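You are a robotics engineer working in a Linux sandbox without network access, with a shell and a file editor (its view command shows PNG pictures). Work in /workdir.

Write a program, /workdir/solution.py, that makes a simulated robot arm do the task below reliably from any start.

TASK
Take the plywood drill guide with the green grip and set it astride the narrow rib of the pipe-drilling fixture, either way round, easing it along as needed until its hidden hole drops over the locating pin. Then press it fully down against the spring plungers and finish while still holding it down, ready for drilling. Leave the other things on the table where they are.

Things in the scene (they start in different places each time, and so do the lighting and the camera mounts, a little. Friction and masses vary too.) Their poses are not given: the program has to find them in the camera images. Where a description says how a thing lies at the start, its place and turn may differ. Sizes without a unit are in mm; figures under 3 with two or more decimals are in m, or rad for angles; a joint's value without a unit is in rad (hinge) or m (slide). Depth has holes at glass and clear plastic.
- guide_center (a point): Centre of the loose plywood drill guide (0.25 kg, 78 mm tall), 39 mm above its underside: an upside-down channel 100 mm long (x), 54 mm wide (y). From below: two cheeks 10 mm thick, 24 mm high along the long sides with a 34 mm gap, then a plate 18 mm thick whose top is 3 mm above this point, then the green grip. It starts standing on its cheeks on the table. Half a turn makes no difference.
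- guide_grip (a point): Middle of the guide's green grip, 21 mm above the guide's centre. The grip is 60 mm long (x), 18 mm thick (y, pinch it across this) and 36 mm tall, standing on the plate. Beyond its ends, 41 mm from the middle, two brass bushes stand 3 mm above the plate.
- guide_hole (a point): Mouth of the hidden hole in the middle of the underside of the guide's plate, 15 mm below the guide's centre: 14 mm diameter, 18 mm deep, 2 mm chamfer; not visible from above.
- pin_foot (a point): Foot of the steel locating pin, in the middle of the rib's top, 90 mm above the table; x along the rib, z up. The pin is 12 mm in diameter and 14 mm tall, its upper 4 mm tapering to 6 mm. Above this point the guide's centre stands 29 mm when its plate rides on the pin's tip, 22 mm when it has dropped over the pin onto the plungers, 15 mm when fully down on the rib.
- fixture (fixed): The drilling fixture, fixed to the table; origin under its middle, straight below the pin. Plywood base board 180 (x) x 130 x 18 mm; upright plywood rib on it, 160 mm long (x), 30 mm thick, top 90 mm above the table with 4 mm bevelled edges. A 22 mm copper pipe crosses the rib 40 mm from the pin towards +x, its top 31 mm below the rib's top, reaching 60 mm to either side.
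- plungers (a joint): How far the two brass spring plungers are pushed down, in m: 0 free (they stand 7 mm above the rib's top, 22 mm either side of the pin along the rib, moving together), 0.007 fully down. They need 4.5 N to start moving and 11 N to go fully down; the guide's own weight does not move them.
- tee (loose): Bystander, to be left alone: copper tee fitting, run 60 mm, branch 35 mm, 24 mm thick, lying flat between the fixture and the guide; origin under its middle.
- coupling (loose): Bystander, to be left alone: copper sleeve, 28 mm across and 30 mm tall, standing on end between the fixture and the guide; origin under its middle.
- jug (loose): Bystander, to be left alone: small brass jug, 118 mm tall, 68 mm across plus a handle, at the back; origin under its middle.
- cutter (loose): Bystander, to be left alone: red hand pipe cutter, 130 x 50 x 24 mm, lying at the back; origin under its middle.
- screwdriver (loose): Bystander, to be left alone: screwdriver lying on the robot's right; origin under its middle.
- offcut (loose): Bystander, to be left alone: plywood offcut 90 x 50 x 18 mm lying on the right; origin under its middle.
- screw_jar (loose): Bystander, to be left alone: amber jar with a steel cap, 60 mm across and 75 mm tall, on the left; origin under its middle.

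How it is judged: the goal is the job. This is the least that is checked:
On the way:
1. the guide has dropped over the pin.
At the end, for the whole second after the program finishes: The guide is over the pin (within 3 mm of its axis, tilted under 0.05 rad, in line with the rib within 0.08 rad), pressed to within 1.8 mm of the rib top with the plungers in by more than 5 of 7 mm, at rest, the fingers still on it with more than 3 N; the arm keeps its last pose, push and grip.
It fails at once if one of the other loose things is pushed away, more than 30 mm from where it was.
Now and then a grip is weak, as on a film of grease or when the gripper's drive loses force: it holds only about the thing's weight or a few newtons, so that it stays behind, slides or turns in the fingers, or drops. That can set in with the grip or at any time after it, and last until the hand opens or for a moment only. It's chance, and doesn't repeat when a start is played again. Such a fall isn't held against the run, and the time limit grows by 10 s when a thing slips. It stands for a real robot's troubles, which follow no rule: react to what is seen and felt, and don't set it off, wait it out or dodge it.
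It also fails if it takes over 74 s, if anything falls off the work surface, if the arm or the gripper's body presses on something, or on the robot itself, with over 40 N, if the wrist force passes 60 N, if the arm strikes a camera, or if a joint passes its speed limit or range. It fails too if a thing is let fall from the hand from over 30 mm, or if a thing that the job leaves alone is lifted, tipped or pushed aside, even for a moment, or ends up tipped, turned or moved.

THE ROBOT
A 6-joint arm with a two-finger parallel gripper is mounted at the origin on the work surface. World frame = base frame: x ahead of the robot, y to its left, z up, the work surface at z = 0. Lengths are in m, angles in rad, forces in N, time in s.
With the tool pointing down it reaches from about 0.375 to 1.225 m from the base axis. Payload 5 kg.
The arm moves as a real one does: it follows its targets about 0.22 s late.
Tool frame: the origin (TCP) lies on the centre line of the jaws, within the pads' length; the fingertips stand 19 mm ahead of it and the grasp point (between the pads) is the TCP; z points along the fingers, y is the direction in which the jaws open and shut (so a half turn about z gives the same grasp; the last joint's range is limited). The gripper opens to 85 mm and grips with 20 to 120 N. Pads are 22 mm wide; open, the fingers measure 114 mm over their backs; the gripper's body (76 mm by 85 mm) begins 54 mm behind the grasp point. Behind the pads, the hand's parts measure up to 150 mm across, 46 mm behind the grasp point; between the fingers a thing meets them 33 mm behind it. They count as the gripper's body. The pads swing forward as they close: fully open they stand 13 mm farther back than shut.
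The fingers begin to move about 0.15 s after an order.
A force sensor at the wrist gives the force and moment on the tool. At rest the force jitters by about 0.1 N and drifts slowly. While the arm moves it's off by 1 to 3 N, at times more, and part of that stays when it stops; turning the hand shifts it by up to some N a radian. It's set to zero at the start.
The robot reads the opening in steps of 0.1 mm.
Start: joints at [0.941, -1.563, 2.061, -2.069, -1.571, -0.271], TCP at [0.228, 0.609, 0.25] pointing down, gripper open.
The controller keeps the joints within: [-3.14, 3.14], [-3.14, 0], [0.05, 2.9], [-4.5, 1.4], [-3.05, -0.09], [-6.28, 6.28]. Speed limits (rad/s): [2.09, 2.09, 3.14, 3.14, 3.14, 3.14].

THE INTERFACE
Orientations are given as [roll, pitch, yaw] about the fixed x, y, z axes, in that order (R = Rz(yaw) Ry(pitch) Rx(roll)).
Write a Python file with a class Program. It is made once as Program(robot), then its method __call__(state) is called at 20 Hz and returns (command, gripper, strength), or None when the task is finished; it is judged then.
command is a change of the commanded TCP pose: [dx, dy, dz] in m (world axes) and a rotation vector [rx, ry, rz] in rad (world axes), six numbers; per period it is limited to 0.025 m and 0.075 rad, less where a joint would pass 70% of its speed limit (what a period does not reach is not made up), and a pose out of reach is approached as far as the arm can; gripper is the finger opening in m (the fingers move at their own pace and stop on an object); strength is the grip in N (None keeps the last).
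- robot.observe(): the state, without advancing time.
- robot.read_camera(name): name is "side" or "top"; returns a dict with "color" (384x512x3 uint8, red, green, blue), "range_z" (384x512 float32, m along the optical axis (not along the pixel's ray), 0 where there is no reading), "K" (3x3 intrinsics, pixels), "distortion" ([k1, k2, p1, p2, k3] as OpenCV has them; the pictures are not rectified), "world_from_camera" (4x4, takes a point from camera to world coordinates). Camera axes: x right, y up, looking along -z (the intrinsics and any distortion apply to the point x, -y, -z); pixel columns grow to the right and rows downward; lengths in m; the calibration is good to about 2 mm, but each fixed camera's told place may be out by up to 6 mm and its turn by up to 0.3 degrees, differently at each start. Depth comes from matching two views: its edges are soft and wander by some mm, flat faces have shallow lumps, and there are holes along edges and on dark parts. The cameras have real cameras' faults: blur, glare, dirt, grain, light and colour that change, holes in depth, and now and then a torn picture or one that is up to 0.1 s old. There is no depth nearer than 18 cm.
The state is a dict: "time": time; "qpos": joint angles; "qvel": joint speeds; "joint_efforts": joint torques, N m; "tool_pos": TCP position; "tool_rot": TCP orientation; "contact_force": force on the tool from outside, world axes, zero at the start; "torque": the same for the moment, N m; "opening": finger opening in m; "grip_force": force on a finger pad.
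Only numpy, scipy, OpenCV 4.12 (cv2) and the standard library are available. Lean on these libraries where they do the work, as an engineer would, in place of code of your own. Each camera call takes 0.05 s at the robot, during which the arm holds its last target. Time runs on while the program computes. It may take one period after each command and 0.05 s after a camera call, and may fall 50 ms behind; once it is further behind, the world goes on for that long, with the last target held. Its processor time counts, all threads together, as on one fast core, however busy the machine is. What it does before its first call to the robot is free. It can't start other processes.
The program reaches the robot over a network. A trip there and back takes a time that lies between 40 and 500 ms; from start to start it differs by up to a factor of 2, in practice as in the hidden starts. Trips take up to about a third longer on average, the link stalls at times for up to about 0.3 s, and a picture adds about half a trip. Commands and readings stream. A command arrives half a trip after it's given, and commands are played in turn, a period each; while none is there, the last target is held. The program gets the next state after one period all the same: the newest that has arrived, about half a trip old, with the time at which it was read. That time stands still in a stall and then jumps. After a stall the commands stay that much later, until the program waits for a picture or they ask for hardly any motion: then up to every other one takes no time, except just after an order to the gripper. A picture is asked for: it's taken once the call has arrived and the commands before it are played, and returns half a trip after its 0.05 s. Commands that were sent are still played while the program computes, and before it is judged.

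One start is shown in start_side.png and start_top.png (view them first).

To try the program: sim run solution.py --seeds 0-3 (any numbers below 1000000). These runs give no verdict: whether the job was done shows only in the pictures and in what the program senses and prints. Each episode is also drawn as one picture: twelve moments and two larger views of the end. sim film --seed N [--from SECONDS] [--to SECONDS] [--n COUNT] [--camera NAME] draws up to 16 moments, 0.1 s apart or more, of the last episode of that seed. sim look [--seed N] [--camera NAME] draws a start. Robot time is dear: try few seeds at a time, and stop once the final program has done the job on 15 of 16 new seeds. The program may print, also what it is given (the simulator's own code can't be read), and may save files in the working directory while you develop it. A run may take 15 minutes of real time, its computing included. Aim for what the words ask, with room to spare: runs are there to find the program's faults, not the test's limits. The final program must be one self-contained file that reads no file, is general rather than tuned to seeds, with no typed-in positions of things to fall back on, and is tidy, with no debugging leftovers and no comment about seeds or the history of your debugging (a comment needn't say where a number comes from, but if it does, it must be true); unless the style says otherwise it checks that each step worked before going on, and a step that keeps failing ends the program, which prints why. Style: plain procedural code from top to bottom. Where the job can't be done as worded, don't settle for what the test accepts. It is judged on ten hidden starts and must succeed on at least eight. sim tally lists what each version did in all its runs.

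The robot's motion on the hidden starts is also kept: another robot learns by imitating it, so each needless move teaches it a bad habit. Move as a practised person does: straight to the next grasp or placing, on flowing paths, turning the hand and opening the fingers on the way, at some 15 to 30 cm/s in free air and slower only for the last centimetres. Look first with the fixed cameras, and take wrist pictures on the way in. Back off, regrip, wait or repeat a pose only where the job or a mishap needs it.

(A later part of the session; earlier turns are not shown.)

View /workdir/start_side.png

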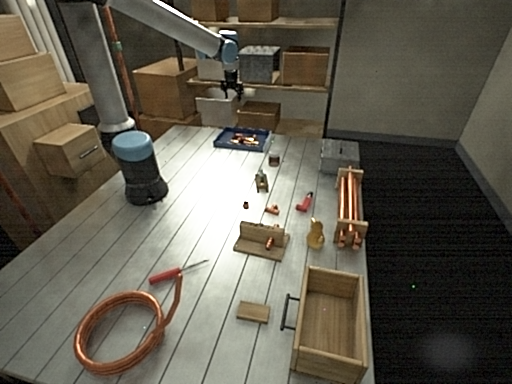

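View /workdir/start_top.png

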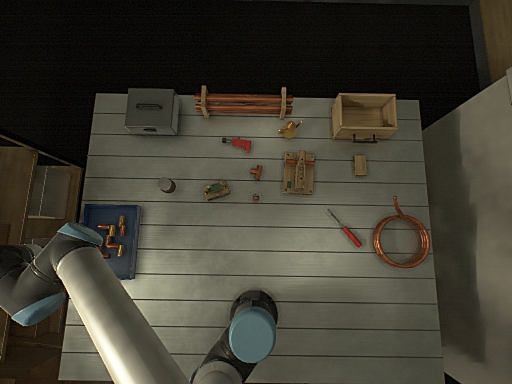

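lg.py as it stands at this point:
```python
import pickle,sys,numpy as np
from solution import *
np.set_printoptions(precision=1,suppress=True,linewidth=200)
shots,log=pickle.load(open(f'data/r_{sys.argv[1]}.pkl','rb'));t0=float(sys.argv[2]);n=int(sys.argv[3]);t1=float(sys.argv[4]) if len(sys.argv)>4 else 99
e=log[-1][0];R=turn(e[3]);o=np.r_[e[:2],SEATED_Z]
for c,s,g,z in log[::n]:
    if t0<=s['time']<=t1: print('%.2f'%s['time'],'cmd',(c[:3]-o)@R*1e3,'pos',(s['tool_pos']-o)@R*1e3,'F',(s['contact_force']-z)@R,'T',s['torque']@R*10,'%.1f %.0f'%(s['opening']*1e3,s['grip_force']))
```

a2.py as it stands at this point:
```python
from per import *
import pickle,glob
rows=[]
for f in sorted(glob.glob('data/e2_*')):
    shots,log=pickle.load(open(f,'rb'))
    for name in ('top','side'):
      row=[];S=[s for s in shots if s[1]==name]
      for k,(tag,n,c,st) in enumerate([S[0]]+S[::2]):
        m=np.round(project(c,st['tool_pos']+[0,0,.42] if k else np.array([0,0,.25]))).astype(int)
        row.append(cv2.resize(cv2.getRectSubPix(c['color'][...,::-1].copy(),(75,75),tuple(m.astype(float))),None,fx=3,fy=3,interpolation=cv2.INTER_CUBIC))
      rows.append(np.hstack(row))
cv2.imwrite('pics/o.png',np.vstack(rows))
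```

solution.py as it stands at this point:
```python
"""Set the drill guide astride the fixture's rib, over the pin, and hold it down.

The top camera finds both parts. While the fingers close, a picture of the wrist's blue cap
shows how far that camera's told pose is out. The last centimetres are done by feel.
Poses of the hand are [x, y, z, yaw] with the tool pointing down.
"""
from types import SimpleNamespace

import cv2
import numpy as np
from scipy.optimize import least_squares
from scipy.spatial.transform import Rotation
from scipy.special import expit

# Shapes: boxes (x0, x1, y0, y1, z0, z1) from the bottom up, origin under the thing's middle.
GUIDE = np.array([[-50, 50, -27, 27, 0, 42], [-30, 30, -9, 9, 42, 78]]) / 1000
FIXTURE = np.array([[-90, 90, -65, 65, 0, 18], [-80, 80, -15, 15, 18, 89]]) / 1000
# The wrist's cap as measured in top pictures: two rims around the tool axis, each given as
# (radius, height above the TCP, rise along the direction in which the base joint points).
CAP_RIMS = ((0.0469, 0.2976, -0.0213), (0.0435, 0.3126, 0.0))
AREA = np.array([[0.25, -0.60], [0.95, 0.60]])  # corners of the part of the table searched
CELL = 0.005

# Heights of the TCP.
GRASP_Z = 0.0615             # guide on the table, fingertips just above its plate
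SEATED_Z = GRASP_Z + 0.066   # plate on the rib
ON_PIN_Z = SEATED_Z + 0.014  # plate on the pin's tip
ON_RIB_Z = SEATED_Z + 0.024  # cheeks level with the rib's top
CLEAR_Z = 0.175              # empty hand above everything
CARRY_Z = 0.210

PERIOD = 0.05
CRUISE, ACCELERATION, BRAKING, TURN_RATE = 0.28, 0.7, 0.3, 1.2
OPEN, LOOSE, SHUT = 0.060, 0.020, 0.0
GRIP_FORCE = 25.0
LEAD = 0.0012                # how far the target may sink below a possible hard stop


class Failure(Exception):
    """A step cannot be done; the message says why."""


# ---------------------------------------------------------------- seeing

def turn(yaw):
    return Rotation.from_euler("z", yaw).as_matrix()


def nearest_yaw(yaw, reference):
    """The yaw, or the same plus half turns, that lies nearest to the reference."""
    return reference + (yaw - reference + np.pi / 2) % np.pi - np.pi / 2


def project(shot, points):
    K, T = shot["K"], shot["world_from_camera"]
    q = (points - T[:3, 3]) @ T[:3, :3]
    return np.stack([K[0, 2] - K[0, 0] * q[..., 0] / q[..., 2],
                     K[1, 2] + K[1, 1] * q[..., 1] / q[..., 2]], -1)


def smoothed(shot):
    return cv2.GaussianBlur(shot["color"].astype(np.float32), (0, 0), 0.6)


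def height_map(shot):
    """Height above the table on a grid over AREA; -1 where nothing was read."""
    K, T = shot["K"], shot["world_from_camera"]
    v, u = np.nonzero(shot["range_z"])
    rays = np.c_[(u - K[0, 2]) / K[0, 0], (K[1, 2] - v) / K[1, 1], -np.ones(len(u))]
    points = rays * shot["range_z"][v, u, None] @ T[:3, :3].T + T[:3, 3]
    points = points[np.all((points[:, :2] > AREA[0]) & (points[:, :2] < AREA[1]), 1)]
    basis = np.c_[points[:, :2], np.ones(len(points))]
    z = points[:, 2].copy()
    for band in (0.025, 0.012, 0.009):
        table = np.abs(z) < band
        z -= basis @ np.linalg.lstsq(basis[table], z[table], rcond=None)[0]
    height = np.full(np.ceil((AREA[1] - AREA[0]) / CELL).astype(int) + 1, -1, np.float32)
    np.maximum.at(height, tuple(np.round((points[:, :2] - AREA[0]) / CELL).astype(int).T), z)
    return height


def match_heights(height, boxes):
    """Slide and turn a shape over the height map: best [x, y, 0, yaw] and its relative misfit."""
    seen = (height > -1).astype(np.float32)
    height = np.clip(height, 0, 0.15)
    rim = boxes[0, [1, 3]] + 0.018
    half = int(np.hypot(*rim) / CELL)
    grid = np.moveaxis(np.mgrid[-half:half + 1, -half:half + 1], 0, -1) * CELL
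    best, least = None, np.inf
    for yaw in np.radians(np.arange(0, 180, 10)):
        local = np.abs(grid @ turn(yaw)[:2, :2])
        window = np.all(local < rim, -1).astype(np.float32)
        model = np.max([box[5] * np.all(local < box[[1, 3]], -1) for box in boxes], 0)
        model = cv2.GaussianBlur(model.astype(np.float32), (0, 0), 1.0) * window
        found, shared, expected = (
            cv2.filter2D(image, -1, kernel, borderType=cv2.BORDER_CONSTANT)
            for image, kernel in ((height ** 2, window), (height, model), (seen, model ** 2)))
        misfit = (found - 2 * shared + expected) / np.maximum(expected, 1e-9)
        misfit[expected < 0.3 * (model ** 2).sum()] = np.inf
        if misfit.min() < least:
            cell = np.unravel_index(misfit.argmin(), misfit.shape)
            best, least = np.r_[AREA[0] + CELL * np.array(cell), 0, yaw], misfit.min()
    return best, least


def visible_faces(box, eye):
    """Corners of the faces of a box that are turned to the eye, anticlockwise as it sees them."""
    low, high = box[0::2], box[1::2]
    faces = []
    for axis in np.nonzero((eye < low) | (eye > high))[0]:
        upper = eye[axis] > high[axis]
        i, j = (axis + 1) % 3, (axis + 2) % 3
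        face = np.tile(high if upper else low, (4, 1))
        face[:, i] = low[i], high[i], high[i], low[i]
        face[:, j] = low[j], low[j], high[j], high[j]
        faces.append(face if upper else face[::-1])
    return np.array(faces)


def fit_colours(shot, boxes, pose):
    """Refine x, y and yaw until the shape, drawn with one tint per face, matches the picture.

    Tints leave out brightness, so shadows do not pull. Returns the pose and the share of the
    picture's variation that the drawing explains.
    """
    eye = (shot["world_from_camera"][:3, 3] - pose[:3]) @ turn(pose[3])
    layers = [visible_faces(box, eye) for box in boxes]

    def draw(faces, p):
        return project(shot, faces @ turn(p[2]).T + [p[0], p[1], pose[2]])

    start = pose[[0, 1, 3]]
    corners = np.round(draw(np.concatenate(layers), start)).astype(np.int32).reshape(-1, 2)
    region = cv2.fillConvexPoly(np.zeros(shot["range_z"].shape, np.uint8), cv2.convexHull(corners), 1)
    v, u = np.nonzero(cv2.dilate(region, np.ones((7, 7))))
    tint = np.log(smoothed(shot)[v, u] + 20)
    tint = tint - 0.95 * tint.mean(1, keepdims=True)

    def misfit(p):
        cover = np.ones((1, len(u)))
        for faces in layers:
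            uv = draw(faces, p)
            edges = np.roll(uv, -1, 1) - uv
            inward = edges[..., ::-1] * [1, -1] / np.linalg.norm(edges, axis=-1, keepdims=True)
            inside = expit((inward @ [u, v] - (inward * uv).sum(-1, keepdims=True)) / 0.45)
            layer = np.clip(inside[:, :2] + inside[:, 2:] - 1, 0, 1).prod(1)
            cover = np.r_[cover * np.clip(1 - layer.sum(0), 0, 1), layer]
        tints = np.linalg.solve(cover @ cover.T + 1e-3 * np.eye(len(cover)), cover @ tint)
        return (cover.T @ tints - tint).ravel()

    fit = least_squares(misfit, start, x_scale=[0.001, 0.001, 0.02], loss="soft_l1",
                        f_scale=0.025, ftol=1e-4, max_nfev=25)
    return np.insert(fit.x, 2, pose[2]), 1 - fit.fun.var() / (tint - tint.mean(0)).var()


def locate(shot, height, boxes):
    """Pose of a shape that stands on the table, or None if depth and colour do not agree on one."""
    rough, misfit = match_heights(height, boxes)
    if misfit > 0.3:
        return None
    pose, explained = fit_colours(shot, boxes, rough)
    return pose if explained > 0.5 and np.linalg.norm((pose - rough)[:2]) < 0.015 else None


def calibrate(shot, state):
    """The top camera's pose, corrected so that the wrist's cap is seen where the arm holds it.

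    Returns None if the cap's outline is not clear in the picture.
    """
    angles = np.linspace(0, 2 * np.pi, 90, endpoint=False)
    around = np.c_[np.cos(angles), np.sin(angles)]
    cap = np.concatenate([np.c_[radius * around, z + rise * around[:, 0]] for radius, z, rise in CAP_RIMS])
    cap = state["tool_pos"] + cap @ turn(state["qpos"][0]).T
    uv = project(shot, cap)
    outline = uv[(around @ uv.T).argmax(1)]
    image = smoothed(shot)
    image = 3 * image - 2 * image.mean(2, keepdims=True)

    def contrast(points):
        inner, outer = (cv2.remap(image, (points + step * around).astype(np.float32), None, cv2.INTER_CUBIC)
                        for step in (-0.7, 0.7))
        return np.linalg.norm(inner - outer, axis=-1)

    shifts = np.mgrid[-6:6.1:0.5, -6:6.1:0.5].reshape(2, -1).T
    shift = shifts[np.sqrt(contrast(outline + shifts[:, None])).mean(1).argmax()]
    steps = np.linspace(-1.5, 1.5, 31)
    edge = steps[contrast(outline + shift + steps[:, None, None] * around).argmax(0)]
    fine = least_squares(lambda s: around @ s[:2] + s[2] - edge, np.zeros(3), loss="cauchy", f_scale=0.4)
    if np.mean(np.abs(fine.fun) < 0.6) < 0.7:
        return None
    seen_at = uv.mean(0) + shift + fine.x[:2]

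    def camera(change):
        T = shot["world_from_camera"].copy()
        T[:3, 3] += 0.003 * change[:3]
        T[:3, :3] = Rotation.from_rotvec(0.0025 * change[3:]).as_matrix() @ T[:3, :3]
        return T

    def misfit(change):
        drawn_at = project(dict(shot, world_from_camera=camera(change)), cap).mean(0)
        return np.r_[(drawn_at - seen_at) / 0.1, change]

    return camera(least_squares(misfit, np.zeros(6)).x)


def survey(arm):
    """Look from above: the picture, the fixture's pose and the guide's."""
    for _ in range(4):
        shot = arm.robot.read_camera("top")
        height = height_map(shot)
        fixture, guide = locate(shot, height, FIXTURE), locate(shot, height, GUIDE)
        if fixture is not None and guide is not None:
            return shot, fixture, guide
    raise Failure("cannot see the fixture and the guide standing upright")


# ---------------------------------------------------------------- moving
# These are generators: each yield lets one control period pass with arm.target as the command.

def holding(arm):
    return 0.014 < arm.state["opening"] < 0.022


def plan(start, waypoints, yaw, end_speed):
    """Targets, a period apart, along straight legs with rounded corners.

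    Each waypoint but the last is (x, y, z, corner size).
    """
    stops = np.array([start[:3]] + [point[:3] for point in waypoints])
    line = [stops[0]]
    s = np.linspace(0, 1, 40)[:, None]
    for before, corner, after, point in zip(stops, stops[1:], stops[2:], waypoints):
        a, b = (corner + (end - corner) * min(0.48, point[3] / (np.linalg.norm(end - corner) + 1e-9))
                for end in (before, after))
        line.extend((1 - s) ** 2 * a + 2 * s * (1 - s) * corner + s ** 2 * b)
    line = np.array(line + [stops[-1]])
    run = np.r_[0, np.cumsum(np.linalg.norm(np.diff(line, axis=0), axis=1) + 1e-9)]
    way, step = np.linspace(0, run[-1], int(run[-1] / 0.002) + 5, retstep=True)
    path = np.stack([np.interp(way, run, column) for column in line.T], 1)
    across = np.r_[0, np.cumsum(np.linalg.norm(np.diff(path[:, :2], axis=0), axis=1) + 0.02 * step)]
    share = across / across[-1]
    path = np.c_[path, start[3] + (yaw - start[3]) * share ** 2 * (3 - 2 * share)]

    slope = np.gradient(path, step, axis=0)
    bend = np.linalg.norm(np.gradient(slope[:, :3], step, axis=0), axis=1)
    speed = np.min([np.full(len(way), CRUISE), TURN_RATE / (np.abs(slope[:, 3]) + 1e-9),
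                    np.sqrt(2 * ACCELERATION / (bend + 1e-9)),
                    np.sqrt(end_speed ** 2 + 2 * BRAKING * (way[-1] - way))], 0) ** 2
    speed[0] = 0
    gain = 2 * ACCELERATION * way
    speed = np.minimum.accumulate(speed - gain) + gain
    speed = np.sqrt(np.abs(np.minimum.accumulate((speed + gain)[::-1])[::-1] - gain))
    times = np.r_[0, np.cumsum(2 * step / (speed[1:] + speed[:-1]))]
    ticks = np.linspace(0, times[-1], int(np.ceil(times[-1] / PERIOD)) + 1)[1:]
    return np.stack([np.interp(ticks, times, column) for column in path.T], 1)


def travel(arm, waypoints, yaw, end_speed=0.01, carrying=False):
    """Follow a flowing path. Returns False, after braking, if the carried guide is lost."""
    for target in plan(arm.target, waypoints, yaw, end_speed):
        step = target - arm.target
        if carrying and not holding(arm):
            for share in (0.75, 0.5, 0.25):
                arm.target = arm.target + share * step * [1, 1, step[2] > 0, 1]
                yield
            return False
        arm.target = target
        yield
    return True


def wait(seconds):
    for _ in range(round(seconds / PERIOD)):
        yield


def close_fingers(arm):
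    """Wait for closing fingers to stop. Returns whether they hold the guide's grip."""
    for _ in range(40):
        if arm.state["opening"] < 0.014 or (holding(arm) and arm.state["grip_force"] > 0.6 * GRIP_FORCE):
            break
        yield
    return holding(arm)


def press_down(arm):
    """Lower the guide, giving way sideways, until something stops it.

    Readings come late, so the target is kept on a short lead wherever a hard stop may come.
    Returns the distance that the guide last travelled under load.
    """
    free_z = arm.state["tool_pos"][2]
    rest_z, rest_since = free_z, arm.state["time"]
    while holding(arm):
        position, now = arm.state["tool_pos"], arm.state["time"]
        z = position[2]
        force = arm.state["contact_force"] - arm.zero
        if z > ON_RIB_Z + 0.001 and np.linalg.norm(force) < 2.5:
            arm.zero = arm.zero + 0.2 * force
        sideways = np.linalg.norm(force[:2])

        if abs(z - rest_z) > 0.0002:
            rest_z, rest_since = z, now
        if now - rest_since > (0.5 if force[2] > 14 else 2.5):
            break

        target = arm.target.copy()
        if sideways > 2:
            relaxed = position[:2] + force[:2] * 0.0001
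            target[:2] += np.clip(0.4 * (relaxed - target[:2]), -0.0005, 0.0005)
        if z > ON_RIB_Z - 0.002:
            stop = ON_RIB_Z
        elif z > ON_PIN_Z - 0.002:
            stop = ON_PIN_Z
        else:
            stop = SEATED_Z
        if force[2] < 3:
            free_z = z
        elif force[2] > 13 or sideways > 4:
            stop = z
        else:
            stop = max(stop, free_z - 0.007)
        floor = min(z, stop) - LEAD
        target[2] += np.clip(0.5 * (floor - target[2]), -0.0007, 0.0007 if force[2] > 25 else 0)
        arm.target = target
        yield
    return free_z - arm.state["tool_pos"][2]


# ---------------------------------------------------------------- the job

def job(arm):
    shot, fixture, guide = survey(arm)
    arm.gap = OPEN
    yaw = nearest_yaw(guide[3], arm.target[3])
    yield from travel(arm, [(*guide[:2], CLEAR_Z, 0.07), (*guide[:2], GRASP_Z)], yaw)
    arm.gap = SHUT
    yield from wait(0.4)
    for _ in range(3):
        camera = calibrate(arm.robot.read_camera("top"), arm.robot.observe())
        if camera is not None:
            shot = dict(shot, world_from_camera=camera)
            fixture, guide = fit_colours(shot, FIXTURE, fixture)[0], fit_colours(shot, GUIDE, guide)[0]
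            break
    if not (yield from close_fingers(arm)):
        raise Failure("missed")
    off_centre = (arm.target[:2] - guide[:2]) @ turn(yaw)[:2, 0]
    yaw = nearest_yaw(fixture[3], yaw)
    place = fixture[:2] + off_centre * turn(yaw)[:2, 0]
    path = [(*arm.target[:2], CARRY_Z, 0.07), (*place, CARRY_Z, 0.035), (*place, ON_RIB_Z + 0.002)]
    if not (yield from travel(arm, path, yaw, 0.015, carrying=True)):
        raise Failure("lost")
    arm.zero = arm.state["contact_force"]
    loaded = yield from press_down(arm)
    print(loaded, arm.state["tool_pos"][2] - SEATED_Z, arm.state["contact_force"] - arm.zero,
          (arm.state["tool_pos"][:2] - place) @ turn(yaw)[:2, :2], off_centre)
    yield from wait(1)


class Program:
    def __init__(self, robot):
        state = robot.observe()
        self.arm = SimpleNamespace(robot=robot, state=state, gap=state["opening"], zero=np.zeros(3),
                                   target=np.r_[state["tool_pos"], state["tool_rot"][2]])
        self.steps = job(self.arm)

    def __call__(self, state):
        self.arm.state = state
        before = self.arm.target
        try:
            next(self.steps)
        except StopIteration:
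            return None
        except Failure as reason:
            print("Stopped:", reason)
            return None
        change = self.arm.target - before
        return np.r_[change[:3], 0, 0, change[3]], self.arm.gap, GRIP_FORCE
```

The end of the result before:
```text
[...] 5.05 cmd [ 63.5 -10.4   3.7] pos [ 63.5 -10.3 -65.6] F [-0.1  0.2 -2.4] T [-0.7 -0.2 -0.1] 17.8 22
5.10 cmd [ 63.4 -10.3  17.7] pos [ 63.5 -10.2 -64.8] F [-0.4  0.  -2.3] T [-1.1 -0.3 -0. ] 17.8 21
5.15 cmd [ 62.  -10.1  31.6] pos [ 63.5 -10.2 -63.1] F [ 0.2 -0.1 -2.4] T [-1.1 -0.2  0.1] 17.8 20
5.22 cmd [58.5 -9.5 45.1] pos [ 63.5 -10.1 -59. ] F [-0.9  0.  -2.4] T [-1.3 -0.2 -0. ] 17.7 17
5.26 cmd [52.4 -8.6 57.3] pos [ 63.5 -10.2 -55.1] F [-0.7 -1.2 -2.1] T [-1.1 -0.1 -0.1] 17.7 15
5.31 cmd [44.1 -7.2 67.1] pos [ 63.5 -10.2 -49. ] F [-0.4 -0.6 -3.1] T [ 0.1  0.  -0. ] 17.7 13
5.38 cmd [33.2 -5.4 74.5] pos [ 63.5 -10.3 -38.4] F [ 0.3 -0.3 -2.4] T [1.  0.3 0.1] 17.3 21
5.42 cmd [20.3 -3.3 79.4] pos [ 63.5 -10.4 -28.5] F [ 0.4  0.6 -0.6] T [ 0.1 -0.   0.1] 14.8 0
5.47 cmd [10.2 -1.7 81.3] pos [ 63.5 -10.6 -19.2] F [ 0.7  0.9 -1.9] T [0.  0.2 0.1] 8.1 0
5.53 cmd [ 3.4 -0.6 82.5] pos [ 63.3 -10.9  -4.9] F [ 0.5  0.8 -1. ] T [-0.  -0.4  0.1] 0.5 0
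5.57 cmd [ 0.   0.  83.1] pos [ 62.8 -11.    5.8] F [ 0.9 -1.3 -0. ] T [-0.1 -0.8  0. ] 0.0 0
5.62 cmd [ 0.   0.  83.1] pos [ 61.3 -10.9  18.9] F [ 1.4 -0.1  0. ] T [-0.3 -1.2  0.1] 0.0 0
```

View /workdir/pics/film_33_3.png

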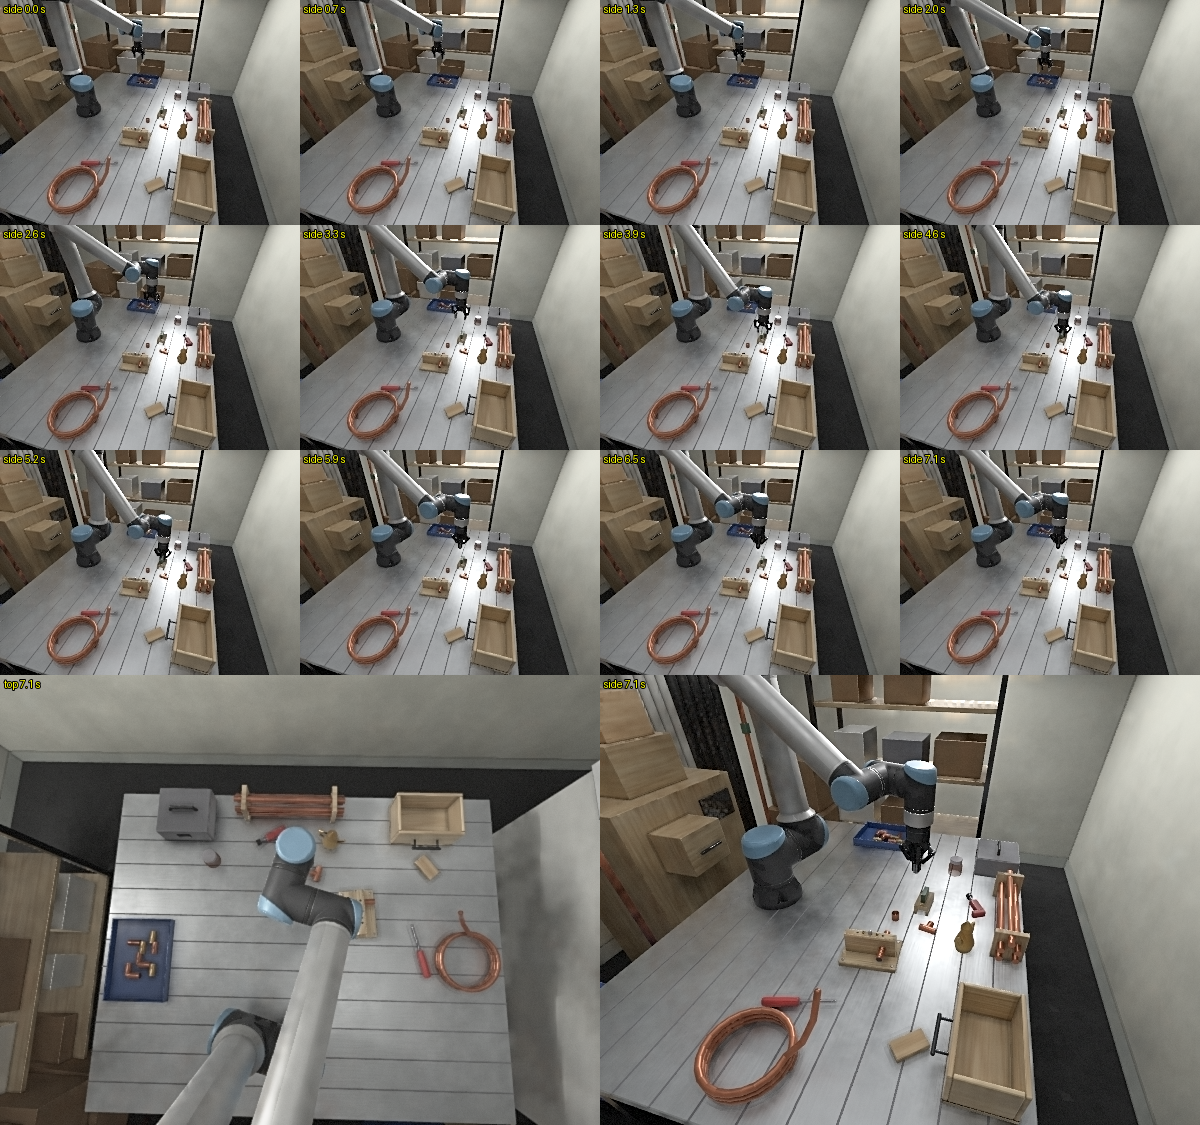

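```bash
cd /workdir; python3 - <<'E'
s=open('solution.py').read()

s=s.replace('''OPEN, LOOSE, SHUT = 0.060, 0.020, 0.0
GRIP_FORCE = 25.0
LEAD = 0.0012                # how far the target may sink below a possible hard stop
''','''OPEN, LOOSE, SHUT = 0.052, 0.020, 0.0
GRIP_FORCE = 25.0
PRESS_FORCE = 17.0           # least force with which the guide is held down
LEAD = 0.0011                # how far the target may sink below a possible hard stop
SENSOR_ABOVE_RIB = 0.33      # lever between the wrist's moment and a sideways force at the rib
''')
s=s.replace('''# Heights of the TCP.
''','''ASTRIDE = 0.078  # height of the guide's underside when it lies loose on the pin or the plungers

# Heights of the TCP.
''')

a=s.index("def locate(");b=s.index("def calibrate(")
s=s[:a]+'''def locate(shot, height, boxes, level=0.0):
    """Pose of a shape that stands at a level, or None if depth and colour do not agree on one."""
    rough, misfit = match_heights(height - level * (height > -1), boxes)
    if misfit > 0.35:
        return None
    rough[2] = level
    pose, explained = fit_colours(shot, boxes, rough)
    return pose if explained > 0.45 and np.linalg.norm((pose - rough)[:2]) < 0.02 else None


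def grip_is_green(shot, guide):
    """Whether the top of the guide's grip is clearly greener than its plate."""
    def greenness(y, z):
        spots = np.array([[x, y, z] for x in (-0.02, -0.01, 0, 0.01, 0.02)])
        uv = project(shot, guide[:3] + spots @ turn(guide[3]).T).astype(np.float32)
        red, green, _ = cv2.remap(image, uv[None], None, cv2.INTER_LINEAR).mean((0, 1))
        return np.log((green + 20) / (red + 20))

    image = smoothed(shot)
    return greenness(0, 0.078) - min(greenness(-0.02, 0.042), greenness(0.02, 0.042)) > 0.08


'''+s[b:]

a=s.index("def survey(");b=s.index("# ---------------------------------------------------------------- moving")
s=s[:a]+'''def survey(arm, fixture=None):
    """Look from above. Returns the picture, the fixture's pose (unless given) and the guide's."""
    for _ in range(4):
        shot = arm.robot.read_camera("top")
        if arm.camera is not None:
            shot["world_from_camera"] = arm.camera
        height = height_map(shot)
        if fixture is None:
            fixture = locate(shot, height, FIXTURE)
        for level in (0.0, ASTRIDE):
            guide = locate(shot, height, GUIDE, level)
            if fixture is not None and guide is not None and grip_is_green(shot, guide):
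                return shot, fixture, guide
    raise Failure("cannot find the fixture" if fixture is None else "cannot find the guide standing upright")


'''+s[b:]

a=s.index("def close_fingers(");b=s.index("class Program")
s=s[:a]+'''def grip_is_firm(arm):
    """Wait for the closing fingers. Returns whether they came to press on the guide's grip."""
    for _ in range(25):
        if holding(arm) and arm.state["grip_force"] > 0.6 * GRIP_FORCE:
            return True
        yield
    return False


def press_down(arm):
    """Lower the guide, giving way sideways, until it rests against a stop or is lost.

    Readings come late, so the target is kept on a short lead wherever a hard stop may come.
    Returns the distance that the guide last travelled under load.
    """
    free_z = rest_z = arm.state["tool_pos"][2]
    rest_since, lead = arm.state["time"], LEAD
    while holding(arm):
        position, now = arm.state["tool_pos"], arm.state["time"]
        z = position[2]
        force = arm.state["contact_force"] - arm.zero
        sideways = np.linalg.norm(force[:2])
        if z > ON_RIB_Z + 0.001 and np.linalg.norm(force) < 2.5:
            arm.zero = arm.zero + 0.2 * force

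        if abs(z - rest_z) > 0.0003:
            rest_z, rest_since = z, now
        rested = now - rest_since
        if rested > 0.5 and force[2] > PRESS_FORCE and (sideways < 5 or rested > 1.5):
            break
        if rested > 5 or z < SEATED_Z - 0.006:
            raise Failure("the guide does not come down on anything firm")
        if rested > 0.4 and 3 < force[2] < PRESS_FORCE + 1:
            lead = min(lead + 0.00003, 2 * LEAD)

        # The next hard stop: cheeks on the rib, plate on the pin, plate on the rib. The bevels
        # below the first two can still wedge, so the lead is let out gradually there.
        stop = max(SEATED_Z, *(min(level, 2 * z - level) for level in (ON_RIB_Z, ON_PIN_Z) if z > level - 0.003),
                   SEATED_Z)
        if force[2] < 3:
            free_z = z
        elif force[2] > 13 or sideways > 5:
            stop = z
        else:
            stop = max(stop, free_z - 0.007)

        target = arm.target.copy()
        floor = min(z, stop) - lead
        target[2] += np.clip(0.5 * (floor - target[2]), -0.0006, 0.0006 if force[2] > 28 else 0)
        if sideways > 2:
            relaxed = position[:2] + 0.00008 * force[:2]
            target[:2] += np.clip(0.4 * (relaxed - target[:2]), -0.0005, 0.0005)
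        arm.target = target
        yield
    return free_z - arm.state["tool_pos"][2]


def contact_point(arm):
    """Where the guide bears on something, along and across it, from the wrist's moment."""
    axes = turn(arm.target[3])
    force, moment = (arm.state["contact_force"] - arm.zero) @ axes, arm.state["torque"] @ axes
    return (np.array([-moment[1], moment[0]]) - SENSOR_ABOVE_RIB * force[:2]) / force[2]


def seat(arm):
    """From just above the rib, work the guide over the pin and down. Returns False if it is lost."""
    arm.zero = arm.state["contact_force"]
    shifts = [0.0, 0.0]
    for _ in range(9):
        loaded = yield from press_down(arm)
        if not holding(arm):
            return False
        if arm.gap == LOOSE:
            arm.gap = SHUT
            yield from wait(0.5)
            yield from grip_is_firm(arm)
        x, y, z = arm.state["tool_pos"]
        if z < SEATED_Z + 0.0012:
            return True

        if loaded > 0.004:
            print("The guide is on the plungers but has slid in the fingers: easing the grip down it.")
            yield from travel(arm, [(x, y, z + min(loaded, 0.006))], arm.target[3])
            arm.gap = LOOSE
            yield from wait(0.6)
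            continue

        # Stopped on the rib's edge or on the pin's tip: try towards the contact first, then ever wider.
        contact = contact_point(arm)
        axis = int(z > ON_PIN_Z + 0.004 and abs(contact[1]) > 0.008)
        print("The guide stands on the", ("pin: easing it along.", "rib: easing it across.")[axis])
        last = shifts[axis]
        shifts[axis] = -last - np.copysign(0.007, last) if last else np.copysign(0.007, contact[axis])
        over = np.array([x, y]) + shifts[axis] * turn(arm.target[3])[:2, axis]
        yield from travel(arm, [(x, y, z + 0.003, 0.002), (*over, z + 0.003, 0.002), (*over, z + 0.001)],
                          arm.target[3])
        yield from wait(0.4)
    raise Failure("the guide does not drop over the pin")


def look_again(arm, fixture):
    """Swing the arm out of the top camera's view of the place where it is, and survey."""
    x, y, _ = arm.state["tool_pos"]
    bearing = min(np.arctan2(y, x) + 0.9, 1.25)
    aside = 0.62 * np.cos(bearing), 0.62 * np.sin(bearing), 0.25
    yield from travel(arm, [(*arm.target[:2], 0.25, 0.04), aside], arm.target[3])
    return survey(arm, fixture)


# ---------------------------------------------------------------- the job

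def job(arm):
    shot, fixture, guide = survey(arm)
    for _ in range(5):
        # Reach for the grip and close on it.
        arm.gap = OPEN
        yaw = nearest_yaw(guide[3], arm.target[3])
        grasp = np.r_[guide[:2], guide[2] + GRASP_Z]
        above = max(CLEAR_Z, grasp[2] + 0.1)
        yield from travel(arm, [(*grasp[:2], above, 0.07), grasp], yaw)
        arm.gap = SHUT
        yield from wait(0.4)

        # Meanwhile correct the camera's pose, and with it the poses of both parts.
        for _ in range(3):
            if arm.camera is None:
                arm.camera = calibrate(arm.robot.read_camera("top"), arm.robot.observe())
                if arm.camera is not None:
                    shot["world_from_camera"] = arm.camera
                    fixture = fit_colours(shot, FIXTURE, fixture)[0]
                    guide = fit_colours(shot, GUIDE, guide)[0]

        firm = yield from grip_is_firm(arm)
        if not firm and holding(arm):
            print("The grip is weak: closing again.")
            arm.gap = OPEN
            yield from wait(0.5)
            arm.gap = SHUT
            yield from wait(0.8)
            firm = yield from grip_is_firm(arm)

        # The fingers have centred the guide across, but not along its length.
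        off_centre = (grasp - guide[:3]) @ turn(yaw)[:, 0]
        guide = np.r_[grasp[:2] - off_centre * turn(yaw)[:2, 0], guide[2], yaw]

        # Carry it to just above the rib and seat it.
        if firm:
            yaw = nearest_yaw(fixture[3], yaw)
            place = fixture[:2] + off_centre * turn(yaw)[:2, 0]
            path = [(*grasp[:2], CARRY_Z, 0.07), (*place, CARRY_Z, 0.035), (*place, ON_RIB_Z + 0.002)]
            if (yield from travel(arm, path, yaw, 0.015, carrying=True)) and (yield from seat(arm)):
                print("The guide is over the pin and held down.")
                return

        arm.gap = OPEN
        if firm and np.linalg.norm(arm.lost_at - grasp) < 0.06:
            print("The guide stayed behind: taking it again.")
        else:
            print("The guide is not in the fingers: looking for it.")
            yield from wait(0.3)
            shot, fixture, guide = yield from look_again(arm, fixture)
    raise Failure("cannot keep hold of the guide")


'''+s[b:]
s=s.replace('''        stop = max(SEATED_Z, *(min(level, 2 * z - level) for level in (ON_RIB_Z, ON_PIN_Z) if z > level - 0.003),
                   SEATED_Z)
''','''        stop = max([SEATED_Z] + [min(level, 2 * z - level) for level in (ON_RIB_Z, ON_PIN_Z) if z > level - 0.003])
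''')
s=s.replace('''        if carrying and not holding(arm):
''','''        if carrying and not holding(arm):
            arm.lost_at = arm.state["tool_pos"]
''')
s=s.replace('''        if not holding(arm):
            return False
        if arm.gap''','''        if not holding(arm):
            arm.lost_at = arm.state["tool_pos"]
            return False
        if arm.gap''')
s=s.replace('''gap=state["opening"], zero=np.zeros(3),
                                   target=np.r_[state["tool_pos"], state["tool_rot"][2]])''','''gap=state["opening"],
                                   target=np.r_[state["tool_pos"], state["tool_rot"][2]],
                                   zero=np.zeros(3), camera=None, lost_at=None)''')
open('solution.py','w').write(s)
E
cat > t7.py <<'E'
from solution import *
import glob,pickle,time
np.set_printoptions(precision=3,suppress=True)
for f in sorted(glob.glob('data/s_*')+glob.glob('data/cap*')):
    c=pickle.load(open(f,'rb'))[0][1];h=height_map(c)
    F,mf=match_heights(h,FIXTURE);G,mg=match_heights(h,GUIDE);f_,ef=fit_colours(c,FIXTURE,F);g,eg=fit_colours(c,GUIDE,G)
    h2=h.copy();i,j=((G[:2]-AREA[0])/CELL).astype(int);h2[i-12:i+13,j-12:j+13]=0
    G2,m2=match_heights(h2,GUIDE);g2=locate(c,h2,GUIDE);g3=locate(c,h2,GUIDE,ASTRIDE)
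    print(f[5:14],np.array([mf,ef,mg,eg]),grip_is_green(c,g),'without guide',round(m2,2),G2[:2],g2 is not None and grip_is_green(c,g2),g3 is not None and grip_is_green(c,g3))
E
python3 t7.py; cat solution.py wrap.txt > dev.py; sim run dev.py --seeds 3-6
```

```text
cap0.pkl [0.15  0.75  0.122 0.945] True without guide 0.25 [0.66 0.43] False False
cap1.pkl [0.15  0.744 0.058 0.891] True without guide 0.29 [ 0.25  -0.525] True False
cap2.pkl [0.173 0.737 0.069 0.947] True without guide 0.26 [0.675 0.365] False False
cap3.pkl [0.122 0.692 0.044 0.962] True without guide 0.27 [0.63  0.455] False False
s_0.28922 [0.121 0.758 0.056 0.95 ] True without guide 0.27 [0.66 0.47] False False
s_0.29168 [0.108 0.791 0.06  0.885] True without guide 0.24 [0.54  0.425] False False
s_0.29214 [0.155 0.813 0.059 0.94 ] True without guide 0.19 [0.605 0.515] False False
s_0.29228 [0.149 0.741 0.055 0.923] True without guide 0.24 [0.64  0.395] False False
s_0.29563 [0.097 0.695 0.117 0.889] True without guide 0.2 [0.635 0.415] False False
s_0.29566 [0.148 0.686 0.06  0.953] True without guide 0.27 [0.62  0.385] False False
s_0.30431 [0.092 0.714 0.056 0.884] True without guide 0.27 [0.53  0.425] False False
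s_0.30538 [0.116 0.78  0.061 0.917] True without guide 0.21 [0.655 0.405] False False
s_0.30674 [0.2   0.77  0.06  0.922] True without guide 0.27 [0.625 0.43 ] False False
s_0.30747 [0.178 0.702 0.054 0.927] True without guide 0.23 [0.675 0.43 ] False False
s_0.31588 [0.118 0.776 0.034 0.894] True without guide 0.22 [0.63 0.45] False False
s_0.31643 [0.152 0.745 0.061 0.938] True without guide 0.24 [0.525 0.425] False False
s_0.31656 [0.149 0.682 0.032 0.91 ] True without guide 0.25 [0.58  0.455] False False
s_0.31710 [0.11  0.719 0.069 0.942] True without guide 0.22 [0.525 0.415] False False
s_0.31830 [0.135 0.787 0.074 0.947] True without guide 0.19 [0.665 0.46 ] False False
s_0.31901 [0.134 0.745 0.049 0.916] True without guide 0.24 [0.62 0.45] False False
s_0.32068 [0.133 0.704 0.071 0.915] True without guide 0.27 [0.525 0.42 ] False False
s_0.32125 [0.147 0.765 0.083 0.948] True without guide 0.28 [0.635 0.405] False False
s_0.32153 [0.106 0.764 0.055 0.935] True without guide 0.27 [0.605 0.385] False False
s_0.32273 [0.126 0.767 0.054 0.949] True without guide 0.31 [0.565 0.43 ] False False
seed 3: ran (14.32 s, 0.29 s of it while the program computed)
  peaks (forces smoothed over 0.04 s; joint_speed as a share of its limit): {'wrist_N': 40.37, 'joint_speed': 0.26}
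  printed:
    The guide is over the pin and held down.
    data/r_0.30822.pkl END height 0.1 mm F [-2.   4.2 23.2] open 17.7 grip 31 shots 2
seed 4: ran (16.27 s, 0.35 s of it while the program computed)
  peaks (forces smoothed over 0.04 s; joint_speed as a share of its limit): {'wrist_N': 24.68, 'joint_speed': 0.43}
  printed:
    The guide is over the pin and held down.
    data/r_0.28878.pkl END height 0.2 mm F [-9.5 -1.4 25.4] open 17.7 grip 29 shots 2
seed 5: ran (14.87 s, 0.32 s of it while the program computed)
  peaks (forces smoothed over 0.04 s; joint_speed as a share of its limit): {'wrist_N': 28.4, 'joint_speed': 0.27}
  printed:
    The guide is over the pin and held down.
    data/r_0.29468.pkl END height 0.2 mm F [-9.2  6.1 29.1] open 17.7 grip 29 shots 4
seed 6: ran (16.36 s, 0.34 s of it while the program computed)
  peaks (forces smoothed over 0.04 s; joint_speed as a share of its limit): {'wrist_N': 33.09, 'joint_speed': 0.26}
  printed:
    The guide is over the pin and held down.
    data/r_0.32256.pkl END height 0.0 mm F [-7.5 -1.8 26.1] open 17.7 grip 30 shots 2
seed 3 drawn, picture: /workdir/pics/film_37_3.png
seed 4 drawn, picture: /workdir/pics/film_37_4.png
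seed 5 drawn, picture: /workdir/pics/film_37_5.png
seed 6 drawn, picture: /workdir/pics/film_37_6.png
4 run
```

```bash
cd /workdir; python3 lg.py 0.30822 7.3 3; echo; python3 lg.py 0.28878 10.5 3; cat > t8.py <<'E'
from solution import *
import solution,glob,pickle,re
src=open('solution.py').read().replace("    if np.mean(np.abs(fine.fun) < 0.6) < 0.7:","    print(shift,fine.x.round(2),np.mean(np.abs(fine.fun)<0.6).round(2));global dbg;dbg=(outline+shift+edge[:,None]*around)\n    if np.mean(np.abs(fine.fun) < 0.6) < 0.7:")
g={};exec(src,g);tiles=[]
for f in sorted(glob.glob('data/r_*')):
    shots,log=pickle.load(open(f,'rb'));n,c,st=shots[1];print(f,end=' ');g['calibrate'](c,st);uv=g['dbg']
    m=np.round(uv.mean(0)).astype(int)-25
    im=cv2.resize(c['color'][m[1]:m[1]+50,m[0]:m[0]+50,::-1],None,fx=6,fy=6,interpolation=cv2.INTER_CUBIC)
    for p in (uv-m+.5)*6-.5: cv2.circle(im,tuple(np.round(p).astype(int).tolist()),1,(255,0,255),-1)
    tiles.append(im)
while len(tiles)%5: tiles.append(0*im)
cv2.imwrite('pics/o.png',np.vstack([np.hstack(tiles[i:i+5]) for i in range(0,len(tiles),5)]))
E
python3 t8.py
```

View /workdir/pics/o.png

```text
7.32 cmd [ 1.  -1.6 24.2] pos [ 3.6  2.9 60. ] F [-0.7  0.3  0.1] T [-1.4  0.6  0.1] 17.7 27
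7.55 cmd [ 1.  -1.6 23.1] pos [ 1.1 -1.  36.8] F [ 0.3  0.3 -0.9] T [-0.3  0.1 -0.3] 17.7 27
7.68 cmd [ 1.  -1.6 22.9] pos [ 0.9 -1.3 29.7] F [-0.6  0.2  0.2] T [-0.4 -0.1 -0.1] 17.7 27
7.80 cmd [ 1.  -1.6 22.9] pos [ 0.8 -1.4 26.4] F [-0.3 -0.4  0.3] T [-0.3  0.  -0.1] 17.7 27
7.99 cmd [ 1.  -1.6 22.6] pos [ 0.9 -1.4 23.7] F [0.1 0.5 0.2] T [-0.1  0.  -0.1] 17.7 27
8.14 cmd [ 1.  -1.6 21.2] pos [ 0.8 -1.4 22.9] F [0.1 0.5 0.5] T [-0.2  0.1 -0.1] 17.7 27
8.30 cmd [ 1.  -1.6 20.6] pos [ 0.9 -1.4 22.8] F [0.1 0.5 0.4] T [-0.2 -0.  -0.1] 17.7 27
8.43 cmd [ 1.  -1.6 20.1] pos [ 0.9 -1.4 22.5] F [0.3 0.2 0.5] T [-0.3 -0.2 -0.1] 17.7 27
8.57 cmd [ 1.  -1.6 18.7] pos [ 0.9 -1.4 21.6] F [0.4 0.3 0.2] T [-0.3  0.1 -0.1] 17.7 27
8.72 cmd [ 1.  -1.6 16.9] pos [ 0.9 -1.4 20.7] F [0.4 0.6 0.1] T [-0.2  0.  -0. ] 17.7 27
8.90 cmd [ 1.  -1.6 15.1] pos [ 0.9 -1.4 19.9] F [0.3 0.4 0. ] T [ 0.1  0.  -0.1] 17.7 27
9.02 cmd [ 1.  -1.6 13.4] pos [ 0.9 -1.4 19. ] F [0.5 0.6 0.1] T [ 0.4  0.2 -0.2] 17.7 27
9.19 cmd [ 1.  -1.6 13. ] pos [ 0.9 -1.4 17.1] F [0.2 0.5 0.5] T [ 0.3  0.  -0.3] 17.7 27
9.35 cmd [ 1.  -1.6 12.9] pos [ 0.9 -1.4 15.2] F [-0.2  0.8  0.4] T [ 0.5  0.2 -0.3] 17.7 27
9.47 cmd [ 1.  -1.6 12.8] pos [ 0.8 -1.4 13.9] F [0.  0.3 0.4] T [ 0.3  0.  -0.2] 17.7 27
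9.64 cmd [ 1.  -1.6 11.4] pos [ 0.8 -1.4 13. ] F [0.  0.9 0.3] T [ 0.3  0.1 -0.2] 17.7 27
9.77 cmd [ 1.  -1.6 10.7] pos [ 0.9 -1.4 12.8] F [0.3 0.7 0.6] T [ 0.3  0.  -0.2] 17.7 27
9.93 cmd [ 1.  -1.6 10.3] pos [ 0.9 -1.4 12.6] F [-0.   0.4  0.8] T [ 0.8  0.  -0.2] 17.7 27
10.09 cmd [ 1.  -1.6  8.7] pos [ 0.9 -1.4 11.6] F [0.3 0.9 0.4] T [ 0.5  0.  -0.2] 17.7 27
10.25 cmd [ 0.9 -1.4  6.9] pos [ 0.9 -1.4 10.8] F [-0.8  1.9  2.6] T [ 4.9  2.9 -0. ] 17.7 28
10.35 cmd [ 0.8 -1.2  5.1] pos [ 0.9 -1.4 10.4] F [-2.2  3.9  6. ] T [10.9  6.7 -0. ] 17.7 28
10.53 cmd [ 0.6 -0.9  3.9] pos [ 0.7 -1.1  8.9] F [-2.4  5.3  2.2] T [14.6  8.   0.2] 17.7 28
10.70 cmd [ 0.4 -0.5  2.7] pos [ 0.6 -0.9  7. ] F [-4.  7.  7.] T [20.6 12.7  0.2] 17.7 28
10.84 cmd [ 0.3 -0.3  2.7] pos [ 0.6 -0.8  5.7] F [-3.9  6.8  7.9] T [19.  12.3 -0.1] 17.7 28
10.99 cmd [ 0.3 -0.3  2.7] pos [ 0.5 -0.7  4.4] F [-3.3  5.4  9.2] T [15.4 10.8 -0. ] 17.7 29
11.08 cmd [ 0.3 -0.3  2.5] pos [ 0.5 -0.6  3.6] F [-2.5  4.7  9.1] T [12.   8.5  0.1] 17.7 29
11.28 cmd [ 0.3 -0.3  0.7] pos [ 0.4 -0.5  3.1] F [-1.8  2.5  9.4] T [ 6.3  5.8 -0.1] 17.7 29
11.43 cmd [ 0.3 -0.3 -0.3] pos [ 0.4 -0.5  3. ] F [-1.4  2.1  9.2] T [4.8 4.9 0.1] 17.7 29
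11.59 cmd [ 0.3 -0.3 -0.5] pos [ 0.5 -0.5  2.7] F [-1.9  2.   9.5] T [ 4.7  6.  -0.2] 17.7 29
11.74 cmd [ 0.3 -0.3 -0.5] pos [ 0.4 -0.5  1.4] F [-2.2  3.  10.5] T [6.5 7.4 0.2] 17.7 29
11.89 cmd [ 0.3 -0.2 -0.6] pos [ 0.5 -0.5  0.4] F [-2.5  3.3 11.8] T [8.2 8.9 0. ] 17.7 29
12.05 cmd [-0.1  0.  -0.9] pos [ 0.5 -0.5  0.1] F [-9.7  8.4 24.5] T [23.8 26.9  0.1] 17.7 31
12.19 cmd [-0.3  0.2 -1. ] pos [ 0.5 -0.5  0.1] F [-10.3   9.   26.2] T [25.  28.5  0.1] 17.7 31
12.35 cmd [-0.4  0.3 -1. ] pos [ 0.5 -0.5  0.1] F [-12.5  11.1  32. ] T [31.5 35.2  0.2] 17.7 32
12.49 cmd [-0.4  0.3 -1. ] pos [ 0.4 -0.5  0.1] F [-9.   9.  30.4] T [25.6 26.5  0.1] 17.7 32
12.64 cmd [-0.2  0.1 -1. ] pos [ 0.3 -0.5  0.1] F [-4.8  6.3 26.4] T [18.4 15.5  0.1] 17.7 31
12.79 cmd [ 0.  0. -1.] pos [ 0.3 -0.5  0.1] F [-1.7  4.4 23.2] T [12.3  7.1  0.3] 17.7 31

10.62 cmd [-2.   0.7 12.9] pos [-2.   1.  14.7] F [-0.1 -4.   1.5] T [-14.5   1.3  -1.9] 17.7 25
10.78 cmd [-2.   0.7 12.1] pos [-1.9  0.8 13.4] F [-0.3 -1.9  0.6] T [-8.1  1.5 -1.3] 17.7 25
10.93 cmd [-2.   0.7 11.1] pos [-1.9  0.8 12.9] F [-0.2 -1.3  0.5] T [-5.2  1.4 -0.8] 17.7 25
11.07 cmd [-2.   0.7 10.6] pos [-1.8  0.7 12.8] F [-0.2 -1.   0.8] T [-4.   1.2 -0.7] 17.7 25
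11.21 cmd [-2.   0.7  9.7] pos [-1.9  0.7 12.2] F [ 0.4 -0.8  1.1] T [-4.1 -0.1 -0.5] 17.7 25
11.38 cmd [-1.7  0.6  8.2] pos [-1.8  0.6 11.4] F [ 4.  -1.6  5.6] T [ -6.1 -10.1   0.2] 17.7 26
11.53 cmd [-1.4  0.4  7.7] pos [-1.8  0.5 10.9] F [ 6.5 -2.4  9.2] T [ -8.2 -19.2   0. ] 17.7 26
11.68 cmd [-1.1  0.1  7.7] pos [-1.7  0.3 10.1] F [10.1 -4.  14.2] T [-12.8 -30.2   0.1] 17.7 27
11.83 cmd [-0.9 -0.   5.9] pos [-1.2  0.4  8.3] F [ 5.9 -5.1  1.3] T [-17.4 -17.2   0.2] 17.7 25
11.98 cmd [-0.6 -0.   4.7] pos [-0.9  0.3  7.6] F [ 5.7 -3.7  3.3] T [-12.4 -16.5  -0. ] 17.7 25
12.12 cmd [-0.4 -0.1  4.7] pos [-0.8  0.1  7.4] F [ 5.2 -1.9  5.7] T [ -6.7 -14.3  -0.1] 17.7 26
12.26 cmd [-0.5 -0.1  3.5] pos [-0.8 -0.1  6.4] F [ 4.  -1.3  6.3] T [ -2.7 -10.   -0.4] 17.7 26
12.43 cmd [-0.5 -0.2  1.7] pos [-0.7 -0.2  5.3] F [ 2.2 -0.5  6.7] T [-2.1 -4.4 -0.3] 17.7 26
12.57 cmd [-0.5 -0.2  0.1] pos [-0.7 -0.2  5. ] F [ 1.2 -0.2  7.2] T [-0.6 -2.5 -0.1] 17.7 26
12.72 cmd [-0.5 -0.2 -0.3] pos [-0.7 -0.2  4.1] F [2.  0.3 7.9] T [ 1.1 -3.4 -0.2] 17.7 26
12.88 cmd [-0.5 -0.2 -0.4] pos [-0.6 -0.3  2.5] F [2.3 0.9 9.4] T [ 2.  -5.6 -0.3] 17.7 26
13.03 cmd [-0.4 -0.2 -0.4] pos [-0.7 -0.3  1.1] F [ 3.2  1.1 10.8] T [ 2.4 -7.3 -0.3] 17.7 26
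13.18 cmd [-0.3 -0.2 -0.6] pos [-0.7 -0.4  0.4] F [ 6.7  2.1 16.3] T [  5.5 -16.5  -0.8] 17.7 27
13.32 cmd [-0.1 -0.2 -0.7] pos [-0.7 -0.4  0.4] F [ 8.8  3.  19.7] T [  8.8 -20.8  -1.1] 17.7 28
13.47 cmd [ 0.  -0.2 -0.8] pos [-0.7 -0.5  0.3] F [ 8.4  3.1 19.6] T [  9.  -20.4  -1.2] 17.7 28
13.62 cmd [ 0.1 -0.2 -0.8] pos [-0.6 -0.5  0.3] F [ 9.3  4.1 22.6] T [ 11.9 -21.8  -1.2] 17.7 28
13.76 cmd [ 0.  -0.1 -0.9] pos [-0.6 -0.5  0.2] F [ 8.   4.6 23. ] T [ 12.9 -18.8  -1. ] 17.7 28
13.93 cmd [-0.  -0.1 -0.9] pos [-0.6 -0.5  0.2] F [ 7.3  4.7 23.4] T [ 13.4 -17.1  -1. ] 17.7 28
14.06 cmd [-0.  -0.1 -0.9] pos [-0.6 -0.5  0.2] F [ 7.1  4.7 23.2] T [ 13.1 -15.9  -0.9] 17.7 28
14.22 cmd [-0.  -0.1 -0.9] pos [-0.6 -0.5  0.2] F [ 7.4  4.7 24.1] T [ 13.  -17.1  -0.8] 17.7 28
14.38 cmd [-0.  -0.1 -0.9] pos [-0.6 -0.4  0.2] F [ 8.   4.9 25.2] T [ 14.2 -19.   -1. ] 17.7 28
14.53 cmd [-0.  -0.  -0.9] pos [-0.6 -0.4  0.2] F [ 8.1  5.1 25.7] T [ 14.9 -19.6  -1. ] 17.7 29
14.67 cmd [ 0.   0.  -0.9] pos [-0.6 -0.4  0.2] F [ 8.1  5.  25.4] T [ 14.9 -19.6  -1. ] 17.7 29
data/r_0.28472.pkl [-3.   1.5] [ 0.59 -0.64 -0.5 ] 0.74
data/r_0.28878.pkl [-0.5  1.5] [-0.03  0.07 -0.06] 0.96
data/r_0.29468.pkl [0.  0.5] [-0.09 -0.22 -0.15] 0.66
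data/r_0.29615.pkl [-0.5 -2. ] [ 0.19 -0.09 -0.04] 0.93
data/r_0.30822.pkl [ 0.  -0.5] [0.29 0.01 0.02] 0.82
data/r_0.30918.pkl [ 0.  -0.5] [0.28 0.01 0.01] 0.83
data/r_0.32256.pkl [-0.5  0.5] [ 0.07 -0.09  0.02] 0.91
```

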